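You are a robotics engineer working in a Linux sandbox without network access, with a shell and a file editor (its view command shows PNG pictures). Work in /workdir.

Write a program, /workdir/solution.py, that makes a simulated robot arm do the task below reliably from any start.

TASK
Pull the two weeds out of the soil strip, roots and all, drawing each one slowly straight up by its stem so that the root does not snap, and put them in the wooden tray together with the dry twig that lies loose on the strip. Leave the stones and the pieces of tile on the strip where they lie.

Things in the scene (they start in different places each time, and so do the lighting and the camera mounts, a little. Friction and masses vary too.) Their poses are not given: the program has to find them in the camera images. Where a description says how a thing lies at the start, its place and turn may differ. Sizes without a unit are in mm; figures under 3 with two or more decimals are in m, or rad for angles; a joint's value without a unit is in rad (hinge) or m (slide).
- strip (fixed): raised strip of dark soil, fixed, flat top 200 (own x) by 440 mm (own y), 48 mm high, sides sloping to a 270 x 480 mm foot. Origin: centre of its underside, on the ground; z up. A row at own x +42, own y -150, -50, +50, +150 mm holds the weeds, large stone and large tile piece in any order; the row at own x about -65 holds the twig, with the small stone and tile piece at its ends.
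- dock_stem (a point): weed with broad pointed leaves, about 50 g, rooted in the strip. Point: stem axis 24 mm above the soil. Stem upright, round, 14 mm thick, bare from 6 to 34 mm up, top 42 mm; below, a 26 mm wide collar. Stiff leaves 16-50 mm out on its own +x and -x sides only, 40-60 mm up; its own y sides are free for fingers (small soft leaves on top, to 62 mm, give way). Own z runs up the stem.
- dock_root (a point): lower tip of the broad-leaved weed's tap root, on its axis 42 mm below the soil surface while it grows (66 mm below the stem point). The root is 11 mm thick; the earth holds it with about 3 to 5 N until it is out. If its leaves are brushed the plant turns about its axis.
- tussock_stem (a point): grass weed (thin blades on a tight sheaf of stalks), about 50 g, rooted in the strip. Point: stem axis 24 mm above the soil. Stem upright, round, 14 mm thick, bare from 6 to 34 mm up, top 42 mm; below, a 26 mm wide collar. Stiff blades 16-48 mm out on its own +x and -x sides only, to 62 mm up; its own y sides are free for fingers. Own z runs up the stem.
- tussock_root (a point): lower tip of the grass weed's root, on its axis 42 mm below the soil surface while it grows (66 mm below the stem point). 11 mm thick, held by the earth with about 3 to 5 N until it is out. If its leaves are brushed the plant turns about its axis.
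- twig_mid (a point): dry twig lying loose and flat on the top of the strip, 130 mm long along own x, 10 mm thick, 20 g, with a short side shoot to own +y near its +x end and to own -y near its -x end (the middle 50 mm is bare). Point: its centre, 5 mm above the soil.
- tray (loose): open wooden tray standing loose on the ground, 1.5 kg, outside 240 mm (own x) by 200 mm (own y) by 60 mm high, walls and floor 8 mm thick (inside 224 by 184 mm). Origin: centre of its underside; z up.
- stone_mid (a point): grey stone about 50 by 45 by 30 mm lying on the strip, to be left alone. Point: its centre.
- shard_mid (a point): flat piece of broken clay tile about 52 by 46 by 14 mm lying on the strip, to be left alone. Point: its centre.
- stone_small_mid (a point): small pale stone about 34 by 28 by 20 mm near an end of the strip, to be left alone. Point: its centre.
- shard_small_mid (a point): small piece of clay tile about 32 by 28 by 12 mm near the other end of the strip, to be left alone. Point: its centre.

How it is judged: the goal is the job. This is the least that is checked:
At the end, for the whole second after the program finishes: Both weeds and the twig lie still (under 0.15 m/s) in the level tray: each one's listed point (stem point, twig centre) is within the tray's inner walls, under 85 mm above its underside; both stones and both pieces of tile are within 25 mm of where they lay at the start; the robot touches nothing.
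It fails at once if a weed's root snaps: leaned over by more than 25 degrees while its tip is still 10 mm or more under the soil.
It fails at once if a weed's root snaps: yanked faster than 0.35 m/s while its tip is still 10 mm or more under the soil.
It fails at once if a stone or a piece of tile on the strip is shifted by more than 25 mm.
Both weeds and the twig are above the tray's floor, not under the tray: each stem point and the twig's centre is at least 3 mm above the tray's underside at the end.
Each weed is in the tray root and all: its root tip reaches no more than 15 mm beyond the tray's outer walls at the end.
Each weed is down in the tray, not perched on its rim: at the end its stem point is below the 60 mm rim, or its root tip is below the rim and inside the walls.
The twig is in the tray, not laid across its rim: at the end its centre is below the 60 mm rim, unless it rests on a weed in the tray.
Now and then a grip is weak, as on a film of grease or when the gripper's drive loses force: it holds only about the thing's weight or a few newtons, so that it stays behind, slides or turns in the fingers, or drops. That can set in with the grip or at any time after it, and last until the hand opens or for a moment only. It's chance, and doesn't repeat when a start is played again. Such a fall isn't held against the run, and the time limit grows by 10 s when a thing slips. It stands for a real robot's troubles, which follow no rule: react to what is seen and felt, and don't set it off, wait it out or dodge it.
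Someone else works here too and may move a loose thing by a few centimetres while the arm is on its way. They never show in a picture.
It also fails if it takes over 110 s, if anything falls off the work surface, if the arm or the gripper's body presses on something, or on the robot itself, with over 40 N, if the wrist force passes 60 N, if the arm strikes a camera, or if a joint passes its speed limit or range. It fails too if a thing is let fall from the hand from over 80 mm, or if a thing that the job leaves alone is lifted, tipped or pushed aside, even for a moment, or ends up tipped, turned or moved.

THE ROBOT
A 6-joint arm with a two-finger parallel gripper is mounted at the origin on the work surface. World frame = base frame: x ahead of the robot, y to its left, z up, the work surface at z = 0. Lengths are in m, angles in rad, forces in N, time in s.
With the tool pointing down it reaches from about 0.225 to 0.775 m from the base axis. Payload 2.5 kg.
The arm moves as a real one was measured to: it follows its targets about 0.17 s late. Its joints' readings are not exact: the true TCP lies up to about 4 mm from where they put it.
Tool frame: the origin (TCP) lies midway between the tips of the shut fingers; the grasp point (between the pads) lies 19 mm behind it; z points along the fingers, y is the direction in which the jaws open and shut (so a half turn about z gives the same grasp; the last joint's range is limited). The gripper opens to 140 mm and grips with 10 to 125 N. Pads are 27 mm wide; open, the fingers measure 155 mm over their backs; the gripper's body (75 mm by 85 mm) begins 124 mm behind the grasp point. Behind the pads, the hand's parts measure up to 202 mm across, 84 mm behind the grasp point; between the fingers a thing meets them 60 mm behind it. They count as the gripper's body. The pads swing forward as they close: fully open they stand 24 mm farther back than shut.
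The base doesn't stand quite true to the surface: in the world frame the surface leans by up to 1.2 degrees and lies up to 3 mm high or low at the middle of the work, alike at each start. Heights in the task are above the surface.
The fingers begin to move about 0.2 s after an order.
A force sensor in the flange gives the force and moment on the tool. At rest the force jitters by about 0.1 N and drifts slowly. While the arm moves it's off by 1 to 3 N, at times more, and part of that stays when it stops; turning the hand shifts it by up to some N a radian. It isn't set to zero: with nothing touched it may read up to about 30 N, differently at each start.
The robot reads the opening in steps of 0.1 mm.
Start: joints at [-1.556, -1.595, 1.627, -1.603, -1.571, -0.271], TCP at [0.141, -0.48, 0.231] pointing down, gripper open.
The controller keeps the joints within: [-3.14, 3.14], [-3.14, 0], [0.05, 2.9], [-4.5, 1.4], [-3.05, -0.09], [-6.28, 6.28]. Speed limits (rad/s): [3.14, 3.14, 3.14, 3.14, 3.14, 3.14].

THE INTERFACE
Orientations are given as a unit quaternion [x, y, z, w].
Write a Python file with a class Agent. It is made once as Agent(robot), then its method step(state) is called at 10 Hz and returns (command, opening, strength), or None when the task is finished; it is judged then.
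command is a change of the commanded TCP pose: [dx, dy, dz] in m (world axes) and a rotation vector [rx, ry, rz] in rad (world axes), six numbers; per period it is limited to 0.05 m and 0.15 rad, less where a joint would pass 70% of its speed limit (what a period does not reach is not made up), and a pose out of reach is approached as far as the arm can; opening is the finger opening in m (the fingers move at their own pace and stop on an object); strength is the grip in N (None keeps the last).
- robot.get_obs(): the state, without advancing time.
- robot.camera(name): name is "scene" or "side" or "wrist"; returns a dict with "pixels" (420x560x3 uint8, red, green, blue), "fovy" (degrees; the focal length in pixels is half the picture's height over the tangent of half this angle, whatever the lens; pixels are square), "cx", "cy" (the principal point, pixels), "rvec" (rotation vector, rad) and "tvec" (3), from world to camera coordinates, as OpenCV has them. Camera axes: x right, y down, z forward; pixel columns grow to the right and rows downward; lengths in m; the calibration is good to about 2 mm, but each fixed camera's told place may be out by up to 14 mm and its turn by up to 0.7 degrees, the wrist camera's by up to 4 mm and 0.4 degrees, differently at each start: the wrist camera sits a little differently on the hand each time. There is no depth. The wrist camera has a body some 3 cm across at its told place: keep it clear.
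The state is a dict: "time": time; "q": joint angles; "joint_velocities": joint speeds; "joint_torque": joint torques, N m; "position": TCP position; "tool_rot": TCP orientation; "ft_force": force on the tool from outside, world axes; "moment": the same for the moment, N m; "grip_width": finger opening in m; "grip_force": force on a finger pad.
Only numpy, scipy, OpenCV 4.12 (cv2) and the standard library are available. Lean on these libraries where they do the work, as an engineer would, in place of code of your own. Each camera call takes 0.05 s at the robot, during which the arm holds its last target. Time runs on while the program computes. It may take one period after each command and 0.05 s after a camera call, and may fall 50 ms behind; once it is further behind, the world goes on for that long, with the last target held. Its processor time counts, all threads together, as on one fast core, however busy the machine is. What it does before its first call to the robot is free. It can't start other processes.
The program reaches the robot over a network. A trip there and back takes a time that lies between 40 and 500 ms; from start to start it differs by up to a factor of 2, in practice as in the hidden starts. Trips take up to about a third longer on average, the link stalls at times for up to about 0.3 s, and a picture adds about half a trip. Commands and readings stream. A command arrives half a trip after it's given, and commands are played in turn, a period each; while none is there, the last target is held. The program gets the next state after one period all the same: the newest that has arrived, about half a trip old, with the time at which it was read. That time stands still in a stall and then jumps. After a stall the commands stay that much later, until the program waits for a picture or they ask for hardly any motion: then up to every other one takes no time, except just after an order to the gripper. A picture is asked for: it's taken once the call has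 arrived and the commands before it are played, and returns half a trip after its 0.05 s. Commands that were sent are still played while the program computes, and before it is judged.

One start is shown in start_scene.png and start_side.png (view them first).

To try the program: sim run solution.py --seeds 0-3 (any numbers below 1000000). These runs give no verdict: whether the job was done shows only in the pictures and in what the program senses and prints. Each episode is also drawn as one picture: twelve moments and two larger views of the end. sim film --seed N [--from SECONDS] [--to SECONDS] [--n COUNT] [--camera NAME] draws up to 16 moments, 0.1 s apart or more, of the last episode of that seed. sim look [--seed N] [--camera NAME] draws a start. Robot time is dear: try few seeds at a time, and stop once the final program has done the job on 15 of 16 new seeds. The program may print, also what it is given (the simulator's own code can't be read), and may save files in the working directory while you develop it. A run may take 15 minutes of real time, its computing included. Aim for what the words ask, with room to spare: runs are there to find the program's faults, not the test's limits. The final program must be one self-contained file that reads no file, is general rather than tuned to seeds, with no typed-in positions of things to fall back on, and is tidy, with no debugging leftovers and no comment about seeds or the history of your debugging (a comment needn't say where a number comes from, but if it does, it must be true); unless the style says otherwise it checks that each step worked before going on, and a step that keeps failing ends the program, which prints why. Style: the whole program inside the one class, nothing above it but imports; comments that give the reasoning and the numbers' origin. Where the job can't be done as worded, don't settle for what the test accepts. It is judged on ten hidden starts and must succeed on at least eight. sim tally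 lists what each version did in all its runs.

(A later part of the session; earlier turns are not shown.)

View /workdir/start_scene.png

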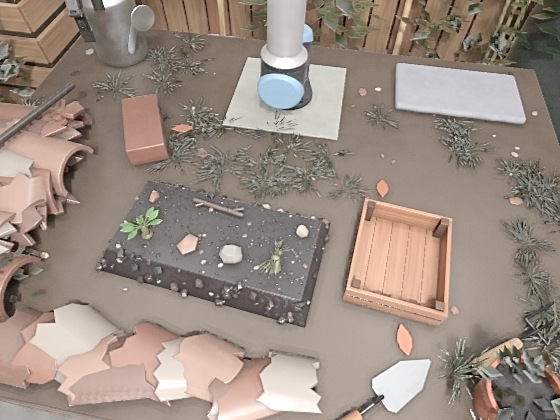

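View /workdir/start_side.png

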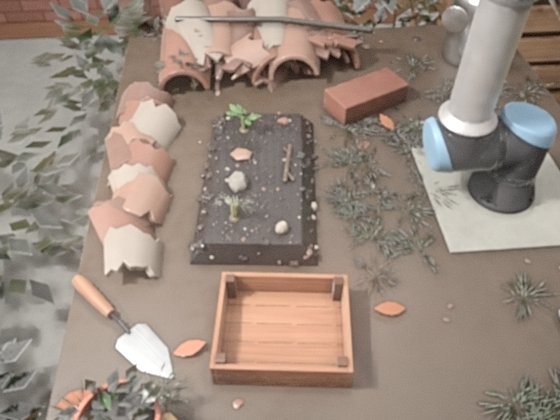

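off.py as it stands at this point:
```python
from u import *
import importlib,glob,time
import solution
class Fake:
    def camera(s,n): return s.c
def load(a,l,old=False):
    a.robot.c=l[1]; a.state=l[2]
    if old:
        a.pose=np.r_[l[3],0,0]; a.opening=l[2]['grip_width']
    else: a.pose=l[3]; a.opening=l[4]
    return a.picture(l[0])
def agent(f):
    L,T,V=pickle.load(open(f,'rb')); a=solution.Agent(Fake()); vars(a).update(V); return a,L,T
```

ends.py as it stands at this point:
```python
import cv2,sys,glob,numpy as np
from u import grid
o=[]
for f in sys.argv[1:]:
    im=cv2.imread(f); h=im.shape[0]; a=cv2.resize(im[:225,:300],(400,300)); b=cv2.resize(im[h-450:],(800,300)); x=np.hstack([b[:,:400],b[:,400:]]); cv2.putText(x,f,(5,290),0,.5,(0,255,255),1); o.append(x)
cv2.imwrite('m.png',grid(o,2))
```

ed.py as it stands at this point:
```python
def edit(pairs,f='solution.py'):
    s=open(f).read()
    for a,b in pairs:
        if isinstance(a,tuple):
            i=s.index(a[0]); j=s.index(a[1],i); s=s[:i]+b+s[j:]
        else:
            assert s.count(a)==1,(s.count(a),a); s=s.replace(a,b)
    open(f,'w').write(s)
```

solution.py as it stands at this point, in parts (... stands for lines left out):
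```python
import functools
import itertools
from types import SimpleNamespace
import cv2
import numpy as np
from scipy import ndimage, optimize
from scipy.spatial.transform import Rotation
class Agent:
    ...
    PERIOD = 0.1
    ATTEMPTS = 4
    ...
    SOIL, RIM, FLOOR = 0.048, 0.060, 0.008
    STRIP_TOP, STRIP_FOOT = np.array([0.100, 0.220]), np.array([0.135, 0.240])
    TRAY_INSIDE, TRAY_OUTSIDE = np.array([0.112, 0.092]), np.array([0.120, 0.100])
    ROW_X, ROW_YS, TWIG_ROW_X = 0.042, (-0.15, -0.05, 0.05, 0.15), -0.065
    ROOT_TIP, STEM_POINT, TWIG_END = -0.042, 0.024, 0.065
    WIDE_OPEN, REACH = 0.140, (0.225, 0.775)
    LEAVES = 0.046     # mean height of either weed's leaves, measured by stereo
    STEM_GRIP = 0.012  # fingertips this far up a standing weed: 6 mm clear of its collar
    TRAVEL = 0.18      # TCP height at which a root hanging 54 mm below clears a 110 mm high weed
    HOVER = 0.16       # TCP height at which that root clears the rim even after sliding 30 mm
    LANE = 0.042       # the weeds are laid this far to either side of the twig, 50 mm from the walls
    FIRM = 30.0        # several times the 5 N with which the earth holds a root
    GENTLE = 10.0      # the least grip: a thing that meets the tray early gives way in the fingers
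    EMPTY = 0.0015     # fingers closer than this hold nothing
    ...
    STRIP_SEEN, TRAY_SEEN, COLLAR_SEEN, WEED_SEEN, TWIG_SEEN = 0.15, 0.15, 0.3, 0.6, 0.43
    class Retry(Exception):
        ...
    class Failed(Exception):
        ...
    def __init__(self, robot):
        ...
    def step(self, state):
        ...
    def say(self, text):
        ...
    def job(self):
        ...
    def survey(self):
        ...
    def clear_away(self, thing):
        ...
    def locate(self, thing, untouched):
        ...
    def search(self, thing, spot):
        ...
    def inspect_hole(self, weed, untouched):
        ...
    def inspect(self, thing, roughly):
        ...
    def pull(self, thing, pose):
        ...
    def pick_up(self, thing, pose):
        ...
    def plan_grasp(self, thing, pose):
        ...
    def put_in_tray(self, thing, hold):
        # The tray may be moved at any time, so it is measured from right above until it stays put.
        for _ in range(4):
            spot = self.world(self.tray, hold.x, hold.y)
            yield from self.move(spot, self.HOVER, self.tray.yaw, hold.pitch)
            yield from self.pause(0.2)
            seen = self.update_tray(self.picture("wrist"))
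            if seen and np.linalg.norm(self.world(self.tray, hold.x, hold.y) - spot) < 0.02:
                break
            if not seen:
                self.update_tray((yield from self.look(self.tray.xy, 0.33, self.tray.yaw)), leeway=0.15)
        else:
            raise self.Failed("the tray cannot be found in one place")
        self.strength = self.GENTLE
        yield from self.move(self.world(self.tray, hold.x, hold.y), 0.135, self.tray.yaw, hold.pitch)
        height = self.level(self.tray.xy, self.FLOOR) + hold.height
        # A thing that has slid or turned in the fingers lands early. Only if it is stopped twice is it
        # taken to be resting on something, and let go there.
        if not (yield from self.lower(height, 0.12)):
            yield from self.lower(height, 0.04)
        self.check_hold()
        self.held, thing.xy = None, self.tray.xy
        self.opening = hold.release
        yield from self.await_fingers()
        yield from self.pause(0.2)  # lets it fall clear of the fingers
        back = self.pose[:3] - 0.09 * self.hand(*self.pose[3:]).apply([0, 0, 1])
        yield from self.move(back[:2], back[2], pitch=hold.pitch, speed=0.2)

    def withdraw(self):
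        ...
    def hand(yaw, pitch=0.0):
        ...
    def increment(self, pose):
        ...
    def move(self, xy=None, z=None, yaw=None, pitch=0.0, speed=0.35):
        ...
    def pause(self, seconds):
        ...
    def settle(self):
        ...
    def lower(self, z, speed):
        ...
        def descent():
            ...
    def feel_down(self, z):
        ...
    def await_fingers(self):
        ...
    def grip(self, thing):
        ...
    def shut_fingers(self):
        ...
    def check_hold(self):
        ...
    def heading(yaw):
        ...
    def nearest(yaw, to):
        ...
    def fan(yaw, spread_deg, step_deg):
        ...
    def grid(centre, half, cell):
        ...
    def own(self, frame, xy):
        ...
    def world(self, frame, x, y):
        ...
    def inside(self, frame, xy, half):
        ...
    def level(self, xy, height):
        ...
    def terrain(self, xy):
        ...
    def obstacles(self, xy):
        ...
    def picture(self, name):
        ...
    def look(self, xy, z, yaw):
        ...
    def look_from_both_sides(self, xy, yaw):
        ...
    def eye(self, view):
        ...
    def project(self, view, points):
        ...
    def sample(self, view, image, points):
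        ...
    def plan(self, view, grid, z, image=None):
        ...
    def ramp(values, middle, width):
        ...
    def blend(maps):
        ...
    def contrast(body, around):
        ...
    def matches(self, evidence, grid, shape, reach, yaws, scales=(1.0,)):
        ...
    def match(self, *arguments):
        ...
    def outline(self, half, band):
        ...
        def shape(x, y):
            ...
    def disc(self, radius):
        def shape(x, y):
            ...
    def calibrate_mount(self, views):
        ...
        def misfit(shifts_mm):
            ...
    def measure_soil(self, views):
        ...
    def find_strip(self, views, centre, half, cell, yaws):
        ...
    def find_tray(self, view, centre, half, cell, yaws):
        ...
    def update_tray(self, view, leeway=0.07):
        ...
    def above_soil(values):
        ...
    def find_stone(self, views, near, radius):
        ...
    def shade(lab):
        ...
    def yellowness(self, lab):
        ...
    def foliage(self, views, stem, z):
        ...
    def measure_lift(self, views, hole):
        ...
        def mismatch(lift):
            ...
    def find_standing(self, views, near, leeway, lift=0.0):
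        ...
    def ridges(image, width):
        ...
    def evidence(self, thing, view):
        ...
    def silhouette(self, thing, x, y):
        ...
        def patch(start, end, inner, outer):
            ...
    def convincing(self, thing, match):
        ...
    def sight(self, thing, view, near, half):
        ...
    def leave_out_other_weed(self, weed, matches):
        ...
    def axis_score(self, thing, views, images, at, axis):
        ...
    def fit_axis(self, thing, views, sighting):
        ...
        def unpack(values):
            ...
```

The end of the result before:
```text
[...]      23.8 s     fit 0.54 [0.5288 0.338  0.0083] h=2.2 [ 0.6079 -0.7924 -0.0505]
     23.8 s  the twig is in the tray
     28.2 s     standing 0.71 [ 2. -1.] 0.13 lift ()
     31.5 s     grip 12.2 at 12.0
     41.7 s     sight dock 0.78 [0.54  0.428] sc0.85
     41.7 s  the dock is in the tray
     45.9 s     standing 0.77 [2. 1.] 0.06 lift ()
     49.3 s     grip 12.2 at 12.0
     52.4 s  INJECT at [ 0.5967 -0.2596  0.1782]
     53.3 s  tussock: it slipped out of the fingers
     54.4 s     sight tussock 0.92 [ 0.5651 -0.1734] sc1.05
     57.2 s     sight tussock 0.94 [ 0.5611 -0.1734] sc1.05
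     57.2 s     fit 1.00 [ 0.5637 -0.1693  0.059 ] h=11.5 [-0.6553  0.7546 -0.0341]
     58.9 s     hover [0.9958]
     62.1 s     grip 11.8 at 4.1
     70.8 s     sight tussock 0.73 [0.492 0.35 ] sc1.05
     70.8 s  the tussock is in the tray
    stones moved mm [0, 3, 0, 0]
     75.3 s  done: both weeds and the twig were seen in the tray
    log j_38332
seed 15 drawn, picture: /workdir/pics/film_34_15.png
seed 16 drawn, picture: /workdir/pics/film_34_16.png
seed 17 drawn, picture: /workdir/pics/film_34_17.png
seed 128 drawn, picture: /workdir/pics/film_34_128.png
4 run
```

```bash
cd /workdir; python3 - <<'E'
from off import *
a,L,T=agent('d/j_49848.pkl'); c=a.world(a.strip,-.04,.16); g=a.grid(c,.08,.0004); o=[]
for i in (5,9,10,11,12,len(L)-3):
    v=load(a,L[i]); im=np.uint8(np.nan_to_num(a.plan(v,g,a.level(c,.055),L[i][1]['pixels'].astype(np.float32))))
    im[::50]=im[::50]//2; im[:,::50]//=2
    cv2.putText(im,f"{i} {L[i][2]['time']:.1f}",(5,15),0,.5,(255,255,0),1); o.append(im)
save('m2.png',grid(o,3))
E
python3 ends.py pics/film_34_*.png
```

View /workdir/m2.png

View /workdir/m.png

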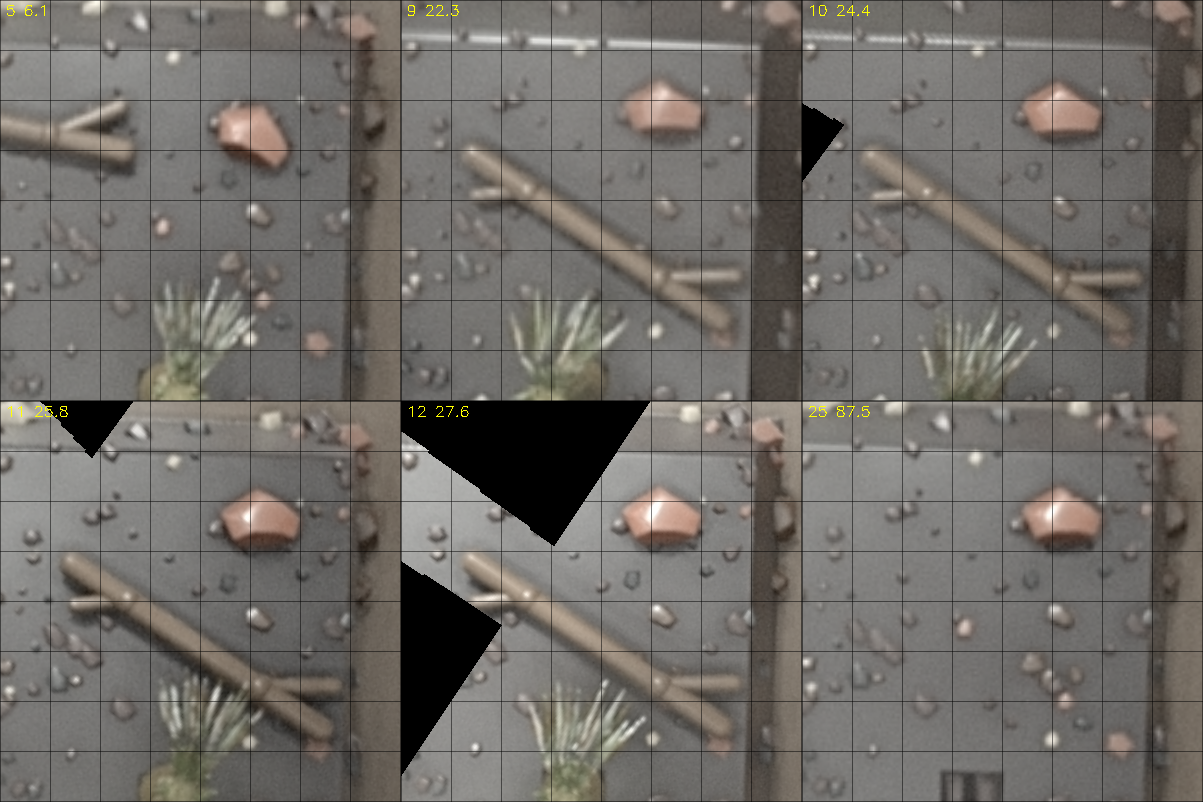

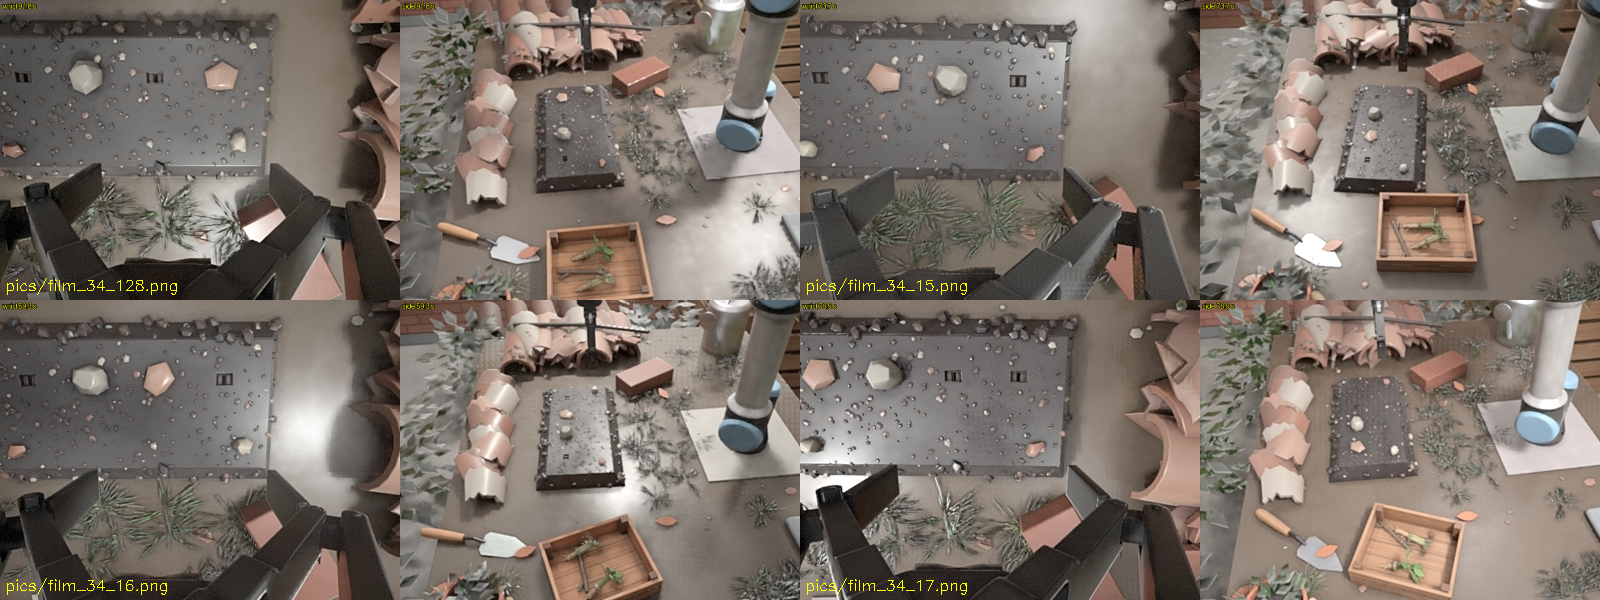

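```bash
cd /workdir; sed -n '420,$p' solution.py; awk 'length>120{print FNR}' solution.py; python3 -m pyflakes solution.py 2>&1 | head
```

```text
        if self.held and self.state["grip_width"] < self.EMPTY:
            raise self.Retry("it slipped out of the fingers")

    # ------------------------------------------------------------------ geometry

    @staticmethod
    def heading(yaw):
        return np.array([np.cos(yaw), np.sin(yaw)])

    @staticmethod
    def nearest(yaw, to):
        """Of yaw and its half turns, which give the same grasp, the one nearest to another angle."""
        return to + (yaw - to + np.pi / 2) % np.pi - np.pi / 2

    @staticmethod
    def fan(yaw, spread_deg, step_deg):
        return yaw + np.radians(np.arange(-spread_deg, spread_deg + step_deg / 2, step_deg))

    @staticmethod
    def grid(centre, half, cell):
        """World x, y of the cells of a map, its rows along x."""
        axes = [middle + cell * np.arange(-round(reach / cell), round(reach / cell) + 1)
                for middle, reach in zip(centre, np.broadcast_to(half, 2))]
        return np.stack(np.meshgrid(*axes, indexing="ij"), -1)

    def own(self, frame, xy):
        return (xy - frame.xy) @ np.c_[self.heading(frame.yaw), self.heading(frame.yaw + np.pi / 2)]

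    def world(self, frame, x, y):
        return frame.xy + x * self.heading(frame.yaw) + y * self.heading(frame.yaw + np.pi / 2)

    def inside(self, frame, xy, half):
        return (np.abs(self.own(frame, xy)) < half).all(-1)

    def level(self, xy, height):
        """World z of a height above the slightly leaning work surface."""
        return height + (xy - self.strip.xy) @ self.lean[:2] + self.lean[2]

    def terrain(self, xy):
        """World z of the ground, the strip or the tray's floor."""
        rise = (self.STRIP_FOOT - np.abs(self.own(self.strip, xy))) / (self.STRIP_FOOT - self.STRIP_TOP)
        return self.level(xy, self.SOIL * np.clip(rise.min(-1), 0, 1)
                          + self.FLOOR * self.inside(self.tray, xy, self.TRAY_OUTSIDE))

    def obstacles(self, xy):
        """World z of the top of what the fingers must keep off: the tray's walls, stones and rooted weeds."""
        wall = (self.inside(self.tray, xy, self.TRAY_OUTSIDE + 0.003)
                & ~self.inside(self.tray, xy, self.TRAY_INSIDE - 0.003))
        top = np.where(wall, self.RIM, -np.inf)
        for centre, radius in self.stones:
            top[np.linalg.norm(xy - centre, axis=-1) < radius] = self.SOIL + 0.030
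        for weed in self.things:
            if weed.rooted:  # its stiff leaves, a bow tie, stop a finger dead
                along, across = np.abs(self.own(SimpleNamespace(xy=weed.hole, yaw=weed.yaw), xy)).T
                top[(np.hypot(along, across) < 0.054) & (across < 0.015 + 0.6 * along)] = self.SOIL + 0.062
        return self.level(xy, top)

    # ------------------------------------------------------------------ pictures

    def picture(self, name):
        shot = self.robot.camera(name)
        rows, cols = shot["pixels"].shape[:2]
        focal = rows / 2 / np.tan(np.radians(shot["fovy"]) / 2)
        turn = Rotation.from_rotvec(shot["rvec"]).as_matrix()
        view = SimpleNamespace(
            lab=cv2.cvtColor(shot["pixels"].astype(np.float32) / 255, cv2.COLOR_RGB2Lab),
            lens=np.array([[focal, 0, shot["cx"]], [0, focal, shot["cy"]], [0, 0, 1]]),
            turn=turn, told=-turn.T @ np.asarray(shot["tvec"]), tool=np.zeros((3, 3)),
            free=np.ones((rows, cols), np.uint8))
        if name == "wrist":
            # The hand fills the picture from the fingertips down, but for the gap between the pads.
            view.tool, view.tcp = self.hand(*self.pose[3:]).as_matrix(), self.pose[:3]
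            half = min(self.opening, self.state["grip_width"]) / 2 - 0.006
            gap = np.array([[0.018, -half, 0], [0.018, half, 0], [-0.025, half, -0.03], [-0.025, -half, -0.03]])
            gap = self.project(view, view.tcp + gap @ view.tool.T).astype(np.int32)
            view.free[gap[:2, 1].max():] = 0
            if half > 0:
                cv2.fillConvexPoly(view.free, gap, 1)
        return view

    def look(self, xy, z, yaw):
        """A wrist picture at rest, the TCP at height z and the camera as nearly above xy as the arm reaches."""
        tcp = xy - self.hand(yaw).apply(self.camera_on_hand)[:2]
        # The reach shrinks as the hand rises; this line stays short of the stretched arm.
        radius = np.linalg.norm(tcp)
        tcp *= np.clip(radius, self.REACH[0] + 0.03, 0.9 - 0.8 * z) / radius
        yield from self.move(tcp, z, yaw, speed=0.5)
        yield from self.pause(0.3)  # the arm follows 0.17 s late
        return self.picture("wrist")

    def look_from_both_sides(self, xy, yaw):
        """Two close pictures, 15 degrees to either side of the vertical plane along yaw."""
        yaw = self.nearest(yaw, np.clip(self.pose[3], -0.5, 0.5))
        eyes = [xy + side * 0.08 * self.heading(yaw + np.pi / 2) for side in (1, -1)]
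        views = []
        for eye in sorted(eyes, key=lambda eye: np.linalg.norm(eye - self.pose[:2])):
            views.append((yield from self.look(eye, self.TRAVEL - 0.01, yaw)))
        return views

    def eye(self, view):
        return view.told + view.tool @ self.mount_error

    def project(self, view, points):
        rays = (points - self.eye(view)) @ (view.lens @ view.turn).T
        return rays[..., :2] / rays[..., 2:]

    def sample(self, view, image, points):
        """An image of the view read at a 2-D array of world points; NaN where they are not seen."""
        pixels = self.project(view, points).astype(np.float32)
        values = cv2.remap(image, pixels, None, cv2.INTER_LINEAR, borderMode=cv2.BORDER_REPLICATE)
        values[cv2.remap(view.free, pixels, None, cv2.INTER_NEAREST) == 0] = np.nan
        return values

    def plan(self, view, grid, z, image=None):
        """The picture (or an image made from it) as a map of the level z."""
        points = np.dstack([grid, np.broadcast_to(z, grid.shape[:2])])
        return self.sample(view, view.lab if image is None else image, points)

    @staticmethod
    def ramp(values, middle, width):
        """A soft threshold, from -1 to 1."""
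        return np.clip((values - middle) / width, -1, 1)

    @staticmethod
    def blend(maps):
        """The mean of the maps that show a cell; 0 where none does."""
        return np.nansum(maps, 0) / np.maximum(np.isfinite(maps).sum(0), 1)

    @staticmethod
    def contrast(body, around):
        """Template weights that compare the mean of one region with that of another."""
        return body / body.sum() - around / around.sum()

    def matches(self, evidence, grid, shape, reach, yaws, scales=(1.0,)):
        """Places, best first and 25 mm apart, where the template shape(own x, own y) fits a map of evidence.

        The template is tried at each yaw, and stretched along its x by each scale.
        """
        cells = self.grid((0, 0), reach, grid[1, 0, 0] - grid[0, 0, 0])
        layers = cv2.split(np.nan_to_num(evidence).astype(np.float32))
        trials, scores = list(itertools.product(yaws, scales)), []
        for yaw, scale in trials:
            weights = np.float32(shape(cells @ self.heading(yaw) / scale, cells @ self.heading(yaw + np.pi / 2)))
            scores.append(sum(cv2.filter2D(layer, -1, kernel, borderType=cv2.BORDER_CONSTANT)
                              for layer, kernel in zip(layers, cv2.split(weights / np.abs(weights).sum()))))
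        best, trial = np.max(scores, 0), np.argmax(scores, 0)
        while True:
            at = np.unravel_index(best.argmax(), best.shape)
            yaw, scale = trials[trial[at]]
            yield SimpleNamespace(score=float(best[at]), xy=grid[at], yaw=yaw, scale=scale)
            best[np.linalg.norm(grid - grid[at], axis=-1) < 0.025] = -1

    def match(self, *arguments):
        return next(self.matches(*arguments))

    def outline(self, half, band):
        """Template of a rectangle: for, in a band inside its edge; against, in a band outside."""
        def shape(x, y):
            depth = np.minimum(half[0] - np.abs(x), half[1] - np.abs(y))
            return self.ramp(depth, 0, 0.002) * np.clip((band - np.abs(depth)) / 0.002, 0, 1)
        return shape

    def disc(self, radius):
        def shape(x, y):
            out = np.hypot(x, y) - radius
            return self.contrast(out < 0, (out >= 0) & (out < 0.006))
        return shape

    # --------------------------------------------------------------- calibration

    def calibrate_mount(self, views):
        """Find how far the wrist camera sits from its told place, from where it sees the open fingertips.

        Their edges are the only ones that stay put from picture to picture. The pads are 27 mm wide,
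        140 mm apart and 24 mm behind the TCP.
        """
        greys = [cv2.GaussianBlur(view.lab[..., 0], (0, 0), 0.7) for view in views]
        slopes = [np.mean([np.sqrt(np.abs(cv2.Sobel(grey, -1, *order))) for grey in greys], 0)
                  for order in ((1, 0), (0, 1))]
        inner = np.array([[x, side * 0.070, -0.024] for side in (-1, 1) for x in np.linspace(-0.011, 0.012, 12)])
        front = np.array([[0.0135, side * y, -0.024] for side in (-1, 1) for y in np.linspace(0.071, 0.076, 6)])
        view = views[0]  # taken before the arm moved, so its TCP is exactly the commanded one

        def misfit(shifts_mm):
            shifts = np.atleast_2d(shifts_mm)[:, None] / 1000
            total = 0
            for edge, slope in zip((inner, front), slopes):
                pixels = self.project(view, view.tcp + (edge - shifts) @ view.tool.T)
                total -= ndimage.map_coordinates(slope, [pixels[..., 1], pixels[..., 0]], order=1).mean(1)
            return total

        # 4 mm of place, 0.4 degrees of turn and 2 mm of calibration make about 7 mm at the fingertips.
        trials = np.mgrid[-7:7.1:0.7, -7:7.1:0.7, -7:7.1:0.7].reshape(3, -1).T
        rough = trials[misfit(trials).argmin()]
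        fit = optimize.minimize(lambda shift: misfit(shift)[0], rough, method="Powell",
                                bounds=np.c_[rough - 0.7, rough + 0.7])
        self.mount_error = fit.x / 1000

    def measure_soil(self, views):
        """Fit the soil's plane to the parallax of its crumbs between neighbouring views."""
        cell = 0.001
        grid = self.grid(self.strip.xy, (0.15, 0.25), cell)
        top = self.inside(self.strip, grid, self.STRIP_TOP - 0.015)
        points = []
        for pair in zip(views, views[1:]):
            greys = [self.plan(view, grid, self.SOIL)[..., 0] for view in pair]
            shared = ndimage.binary_erosion(top & np.isfinite(sum(greys)), iterations=6)
            greys = [np.nan_to_num(grey, nan=np.nanmean(grey)) for grey in greys]
            detail = [cv2.GaussianBlur(grey, (0, 0), 0.8) - cv2.GaussianBlur(grey, (0, 0), 5) for grey in greys]
            one, other = [np.uint8(np.clip(128 + 5 * image, 0, 255)) for image in detail]
            here = cv2.goodFeaturesToTrack(one, 300, 0.02, 7, mask=np.uint8(shared))
            if here is None:
                continue
            there, found, error = cv2.calcOpticalFlowPyrLK(one, other, here, None, winSize=(15, 15), maxLevel=1)
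            good = (found[:, 0] == 1) & (error[:, 0] < 12)
            xy = [grid[0, 0] + cell * corners[good, 0, ::-1] for corners in (here, there)]
            slant = [(self.eye(view)[:2] - at) / (self.eye(view)[2] - self.SOIL) for view, at in zip(pair, xy)]
            parallax = slant[0] - slant[1]
            rise = ((xy[1] - xy[0]) * parallax).sum(1) / (parallax ** 2).sum(1)
            points += list(np.c_[xy[0] - self.strip.xy, rise])
        if len(points) < 30:
            raise self.Failed("too few crumbs were matched to measure the height of the soil")
        points = np.array(points)
        terms, rise = np.c_[points[:, :2], np.ones(len(points))], points[:, 2]
        self.lean = optimize.least_squares(lambda plane: terms @ plane - rise, [0, 0, np.median(rise)],
                                           loss="cauchy", f_scale=0.001).x

    # ------------------------------------------------------------ finding things

    def find_strip(self, views, centre, half, cell, yaws):
        """The soil is the least yellow large area in a picture, some 7 in b below the ground, glare or not."""
        grid = self.grid(centre, half, cell)
        maps = [self.plan(view, grid, 0.0)[..., 2] for view in views]
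        soil = self.blend([-self.ramp(yellow, np.nanpercentile(yellow, 5) + 4, 3) for yellow in maps])
        return self.match(soil, grid, self.outline(self.STRIP_FOOT, 0.03), 0.32, yaws)

    def find_tray(self, view, centre, half, cell, yaws):
        """The outline of the rim: the wood is both redder and yellower than the ground."""
        grid = self.grid(centre, half, cell)
        lab = self.plan(view, grid, self.RIM)
        wood = self.ramp(np.minimum(lab[..., 1] + 4, lab[..., 2]), 12, 3)
        return self.match(wood, grid, self.outline(self.TRAY_OUTSIDE, 4 * cell), 0.19, yaws)

    def update_tray(self, view, leeway=0.07):
        """Measure the tray again if the camera is above it, where its outer walls do not blur the outline."""
        if not self.inside(self.tray, self.eye(view)[:2], self.TRAY_OUTSIDE + 0.02):
            return False
        tray = self.find_tray(view, self.tray.xy, 0.15 + leeway, 0.002, self.fan(self.tray.yaw, 20, 2))
        seen = tray.score > self.TRAY_SEEN and np.linalg.norm(tray.xy - self.tray.xy) < leeway + 0.02
        if seen:
            self.tray = tray
        return seen

    @staticmethod
    def above_soil(values):
        """A map of the strip's top less the level of the bare soil, which fills much of it."""
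        seen = values[np.isfinite(values)]
        return values - (np.percentile(seen, 25) if seen.size else 0)

    def find_stone(self, views, near, radius):
        """Centre and radius of a circle round a stone or tile; all are yellower than the soil."""
        grid = self.grid(near, radius + 0.035, 0.002)
        z = self.level(near, self.SOIL + 0.008)
        pale = self.blend([self.ramp(self.above_soil(self.plan(view, grid, z)[..., 2]), 2, 1.5) for view in views])
        return self.match(pale, grid, self.disc(0.85 * radius), radius + 0.008, [0.0]).xy, radius + 0.002

    @staticmethod
    def shade(lab):
        """Lab's a and b shrink in shadow in step with L + 16; this factor restores them to what they are at L = 45."""
        return np.clip(61 / (lab[..., 0] + 16), 1, 1.8)

    def yellowness(self, lab):
        """About 15 and more on every part of a weed; wood and tile, being red as well, fall below that."""
        return self.shade(lab) * (lab[..., 2] - 4 * np.maximum(lab[..., 1] - 6, 0))

    def foliage(self, views, stem, z):
        """How leafy each view finds the cells of level z in a ring round a stem, and the cells' bearings.

        The ring starts at 27 mm because parallax smears stem and collar over what lies within.
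        """
        grid = self.grid(stem, 0.06, 0.001)
        spoke = (grid - stem) @ (1, 1j)
        ring = (np.abs(spoke) > 0.027) & (np.abs(spoke) < 0.06)
        maps = [cv2.GaussianBlur(self.plan(view, grid, z), (0, 0), 1.0)[ring] for view in views]
        return [lab[:, 2] - lab[:, 1] - np.maximum(lab[:, 1], 0) - 2 for lab in maps], np.angle(spoke[ring])

    def measure_lift(self, views, hole):
        """How far a weed has been drawn out, from the height at which its leaves coincide in two views."""
        def mismatch(lift):
            leaves, _ = self.foliage(views, hole, self.level(hole, self.SOIL) + lift + self.LEAVES)
            one, other = np.clip(np.nan_to_num(leaves), 0, 10)
            return ((one - other) ** 2).sum() / (one ** 2 + other ** 2 + 1e-6).sum()
        return min(np.arange(0, -self.ROOT_TIP, 0.002), key=mismatch)

    def find_standing(self, views, near, leeway, lift=0.0):
        """Find an upright weed by its collar, within leeway of a place.

        On maps of the collar's level the views agree only about the collar; parallax throws stem and
        leaves to different sides. So the least of their evidence leaves a clean 26 mm disc. Where
        broad leaves still overlap, all views show a strong green, and that counts for nothing.
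        """
        grid, z = self.grid(near, leeway + 0.02, 0.001), self.level(near, self.SOIL) + lift
        maps = [self.plan(view, grid, z + 0.003) for view in views]
        # Glare halves the collar's yellowness, so the threshold lies low.
        plant = np.fmin.reduce([self.ramp(self.above_soil(self.yellowness(lab)), 5.5, 4) for lab in maps])
        leaf = np.fmin.reduce([np.clip((-lab[..., 1] - 8) / 6, 0, 1) for lab in maps])
        weed = next(collar for collar in self.matches(plant - 1.5 * leaf, grid, self.disc(0.013), 0.02, [0.0])
                    if np.linalg.norm(collar.xy - near) < leeway or collar.score < 0)
        weed.z = z

        # The leaves make a bow tie: its axis is half the mean of their doubled bearings.
        leaves, bearings = self.foliage(views, weed.xy, z + self.LEAVES)
        weed.yaw = np.angle(self.blend(np.clip(leaves, 0, 10)) @ np.exp(2j * bearings)) / 2
        weed.leafiness = self.blend(np.maximum(leaves, 0)).mean()
        weed.standing, weed.in_tray = True, False
        return weed

    @staticmethod
    def ridges(image, width):
        """How far features narrower than width pixels rise above what is round them."""
        padded = cv2.copyMakeBorder(image, *[width] * 4, cv2.BORDER_REPLICATE)
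        probe = cv2.getStructuringElement(cv2.MORPH_ELLIPSE, (width, width))
        return cv2.morphologyEx(padded, cv2.MORPH_TOPHAT, probe)[width:-width, width:-width]

    def evidence(self, thing, view):
        """Images, one for each layer of the thing's template, of how much each pixel looks like it."""
        lab = cv2.GaussianBlur(view.lab, (0, 0), 1.0)
        red, yellow = self.shade(lab) * lab[..., 1], self.shade(lab) * lab[..., 2]
        if thing.name != "twig":
            # The tray's yellowness varies with the light, so a weed has to stand out from its surroundings.
            plant = self.ridges(np.maximum(self.yellowness(lab), 6), 35)
            return np.dstack([self.ramp(plant, 5, 3), self.ramp(-red, -0.5, 3.5)])
        # The twig has almost the ground's colour, but is a narrow ridge: a little yellower and lighter
        # than soil or ground, and much less red than the tray.
        ridge = self.shade(lab) * self.ridges(lab / np.float32([25, -8, 4]), 23).sum(-1)
        brown = np.minimum(self.ramp(-np.abs(red - 3.5), -4.5, 1.5), self.ramp(-np.abs(yellow - 10), -6.5, 1.5))
        return np.minimum(self.ramp(ridge, 0.6, 0.6), brown)

    def silhouette(self, thing, x, y):
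        """Template of a lying thing: x runs along its axis, y across it."""
        def patch(start, end, inner, outer):
            return (x >= start) & (x <= end) & (np.abs(y) >= inner) & (np.abs(y) <= outer)

        if thing.name == "twig":
            rod = patch(-0.063, 0.063, 0, 0.0041)
            return (self.contrast(rod, patch(-0.063, 0.063, 0.007, 0.0121))
                    + 0.3 * self.contrast(rod, patch(-0.08, 0.08, 0, 0.0041) & (np.abs(x) > 0.067)))
        root, stem = patch(-0.037, -0.003, 0, 0.0041), patch(0.007, 0.037, 0, 0.0061)
        beside = patch(-0.037, -0.005, 0.009, 0.0141) | patch(0.009, 0.031, 0.009, 0.0141)
        beside |= patch(-0.055, -0.045, 0, 0.0061)  # beyond the root's tip
        # A yellow rod, green above the collar and tan below it.
        return np.dstack([self.contrast(root, beside) + self.contrast(stem, beside), self.contrast(stem, root)])

    def convincing(self, thing, match):
        return match.score > (self.TWIG_SEEN if thing.name == "twig" else self.WEED_SEEN)

    def sight(self, thing, view, near, half):
        """The best match for a lying thing in one picture, on a map midway between ground and strip."""
        grid, z = self.grid(near, half, 0.002), 0.035
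        evidence = self.plan(view, grid, z, self.evidence(thing, view))
        shape = functools.partial(self.silhouette, thing)
        # A thing looks longer up on the strip, and shorter when it is propped up.
        if thing.name == "twig":
            found = self.match(evidence, grid, shape, 0.09, self.fan(0, 90, 4), (1.06, 0.92))
            ends = (-self.TWIG_END, self.TWIG_END)
        else:
            matches = self.matches(evidence, grid, shape, 0.06, self.fan(0, 175, 10), (1.05, 0.85, 0.65))
            found = self.leave_out_other_weed(thing, matches)
            ends = (self.ROOT_TIP, self.STEM_POINT)
        found.z, found.ends = z, [self.world(found, found.scale * end, 0) for end in ends]
        return found

    def leave_out_other_weed(self, weed, matches):
        """The best of the matches that is not the other weed, which stands in its hole or lies in the tray."""
        other = next(thing for thing in self.things[1:] if thing is not weed)
        candidates = list(itertools.islice(matches, 6))
        place = other.hole if other.rooted else self.world(self.tray, *other.rest)
        # Leaves and stems make chance matches of up to 0.6 close by, which must not pass.
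        mimics = [place] if other.rooted else []
        near = [found for found in candidates
                if self.convincing(weed, found) and np.linalg.norm(found.xy - place) < 0.05]
        if near and not other.rooted:
            same = min(near, key=lambda found: np.linalg.norm(found.xy - place))
            same.score, mimics = 0.0, [self.world(same, 0.02, 0)]
        for found in candidates:
            if any(np.linalg.norm(found.xy - mimic) < 0.06 for mimic in mimics):
                found.score -= 0.15
        return max(candidates, key=lambda found: found.score)

    def axis_score(self, thing, views, images, at, axis):
        """How well the template fits the views' evidence, for each of the axes through the points at."""
        own = self.grid((0, 0), (0.081, 0.014), 0.002)[::2]
        weights = np.atleast_3d(self.silhouette(thing, own[..., 0], own[..., 1]))
        used = weights.any(-1)
        own, weights = own[used], weights[used] / np.abs(weights).sum()
        at, axis = np.atleast_2d(at), np.atleast_2d(axis)
        total = 0
        for view, image in zip(views, images):
            across = np.cross(axis, self.eye(view) - at)
            across /= np.linalg.norm(across, axis=1, keepdims=True)
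            points = at[:, None] + own[:, :1] * axis[:, None] + own[:, 1:] * across[:, None]
            total += np.nansum(np.atleast_3d(self.sample(view, image, points)) * weights, (1, 2))
        return total / len(views)

    def fit_axis(self, thing, views, sighting):
        """Turn a sighting in the first view into an axis in space that fits all the views."""
        images = [self.evidence(thing, view) for view in views]
        eye, seen = self.eye(views[0]), np.r_[sighting.xy, sighting.z]

        def unpack(values):
            dx, dy, z, yaw, slope = values
            on_ray = seen + np.multiply.outer((z - seen[2]) / (eye[2] - seen[2]), eye - seen)
            at = on_ray + np.stack([dx, dy, np.zeros_like(dx)], -1)
            return at, np.stack([np.cos(yaw) * np.cos(slope), np.sin(yaw) * np.cos(slope), np.sin(slope)], -1)

        bounds = [(-0.018, 0.018), (-0.018, 0.018), (-0.005, 0.1),
                  (sighting.yaw - 0.4, sighting.yaw + 0.4), (-0.9, 1.1)]
        fit = optimize.differential_evolution(
            lambda values: -self.axis_score(thing, views, images, *unpack(values)), bounds,
            popsize=20, maxiter=50, tol=0.002, polish=False, vectorized=True, updating="deferred", rng=0)
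        at, axis = unpack(fit.x)
        return SimpleNamespace(score=-fit.fun, xy=at[:2], at=at, axis=axis, yaw=fit.x[3], standing=False)
```

```bash
cd /workdir; python3 - <<'E'
from ed import edit
edit([
(("            seen = self.update_tray(self.picture","        else:\n            raise self.Failed(\"the tray cannot"),'''            if self.update_tray(self.picture("wrist")):
                if np.linalg.norm(self.world(self.tray, hold.x, hold.y) - spot) < 0.02:
                    break
            elif self.update_tray((yield from self.look(self.tray.xy, 0.3, self.tray.yaw)), leeway=0.15):
                break  # only a third of the rim shows from low down, and glare can hide that
'''),
("A wrist picture at rest, the TCP at height z and","A wrist picture with the TCP at height z and"),
("so the threshold lies low.","so the threshold lies low."),
("# Glare halves the","# Glare can halve the"),
])
E
sim run solution.py --seeds 200-207
```

```text
seed 200: ran (71.2 s, 2.12 s of it while the program computed)
  peaks (forces smoothed over 0.04 s; joint_speed as a share of its limit): {'wrist_N': 13.25, 'joint_speed': 0.46}
  printed:
     25.4 s  the twig is in the tray
     41.5 s  the tussock is in the tray
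     48.8 s  dock: the grip is only 11 N, gripping again
     50.3 s  dock: the grip is only 1 N, gripping again
     53.1 s  dock: it slipped out of the fingers
     69.3 s  the dock is in the tray
     69.3 s  done: both weeds and the twig were seen in the tray
seed 201: ran (65.71 s, 1.87 s of it while the program computed)
  peaks (forces smoothed over 0.04 s; joint_speed as a share of its limit): {'wrist_N': 8.79, 'joint_speed': 0.49}
  printed:
     28.8 s  the twig is in the tray
     45.8 s  the dock is in the tray
     63.6 s  the tussock is in the tray
     63.6 s  done: both weeds and the twig were seen in the tray
seed 202: ran (64.64 s, 1.86 s of it while the program computed)
  peaks (forces smoothed over 0.04 s; joint_speed as a share of its limit): {'wrist_N': 2.7, 'joint_speed': 0.5}
  printed:
     28.4 s  the twig is in the tray
     45.0 s  the dock is in the tray
     62.6 s  the tussock is in the tray
     62.6 s  done: both weeds and the twig were seen in the tray
seed 203: ran (64.35 s, 1.88 s of it while the program computed)
  peaks (forces smoothed over 0.04 s; joint_speed as a share of its limit): {'wrist_N': 9.61, 'joint_speed': 0.57}; upsets: ['tray was moved 23 mm at 19.2 s']
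  printed:
     27.3 s  the twig is in the tray
     43.2 s  the tussock is in the tray
     51.0 s  dock: the grip is only 4 N, gripping again
     62.4 s  the dock is in the tray
     62.4 s  done: both weeds and the twig were seen in the tray
seed 204: ran (64.04 s, 1.92 s of it while the program computed)
  peaks (forces smoothed over 0.04 s; joint_speed as a share of its limit): {'wrist_N': 3.43, 'joint_speed': 0.52}
  printed:
     26.9 s  the twig is in the tray
     44.1 s  the dock is in the tray
     62.1 s  the tussock is in the tray
     62.1 s  done: both weeds and the twig were seen in the tray
seed 205: ran (64.8 s, 1.81 s of it while the program computed)
  peaks (forces smoothed over 0.04 s; joint_speed as a share of its limit): {'wrist_N': 8.93, 'joint_speed': 0.58}; upsets: ['tray was moved 21 mm at 19.5 s']
  printed:
     28.1 s  the twig is in the tray
     44.8 s  the dock is in the tray
     62.8 s  the tussock is in the tray
     62.8 s  done: both weeds and the twig were seen in the tray
seed 206: ran (62.83 s, 1.88 s of it while the program computed)
  peaks (forces smoothed over 0.04 s; joint_speed as a share of its limit): {'wrist_N': 17.4, 'joint_speed': 0.59}; upsets: ['tray was moved 22 mm at 18.9 s']
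  printed:
     27.3 s  the twig is in the tray
     34.0 s  dock: the grip is only 2 N, gripping again
     44.5 s  the dock is in the tray
     60.9 s  the tussock is in the tray
     60.9 s  done: both weeds and the twig were seen in the tray
seed 207: ran (62.34 s, 1.81 s of it while the program computed)
  peaks (forces smoothed over 0.04 s; joint_speed as a share of its limit): {'wrist_N': 7.57, 'joint_speed': 0.54}; upsets: ['tray was moved 16 mm at 18.8 s']
  printed:
     27.0 s  the twig is in the tray
     43.0 s  the tussock is in the tray
     60.3 s  the dock is in the tray
     60.3 s  done: both weeds and the twig were seen in the tray
seed 200 drawn, picture: /workdir/pics/film_42_200.png
seed 201 drawn, picture: /workdir/pics/film_42_201.png
seed 202 drawn, picture: /workdir/pics/film_42_202.png
seed 203 drawn, picture: /workdir/pics/film_42_203.png
seed 204 drawn, picture: /workdir/pics/film_42_204.png
seed 205 drawn, picture: /workdir/pics/film_42_205.png
seed 206 drawn, picture: /workdir/pics/film_42_206.png
seed 207 drawn, picture: /workdir/pics/film_42_207.png
8 run
```

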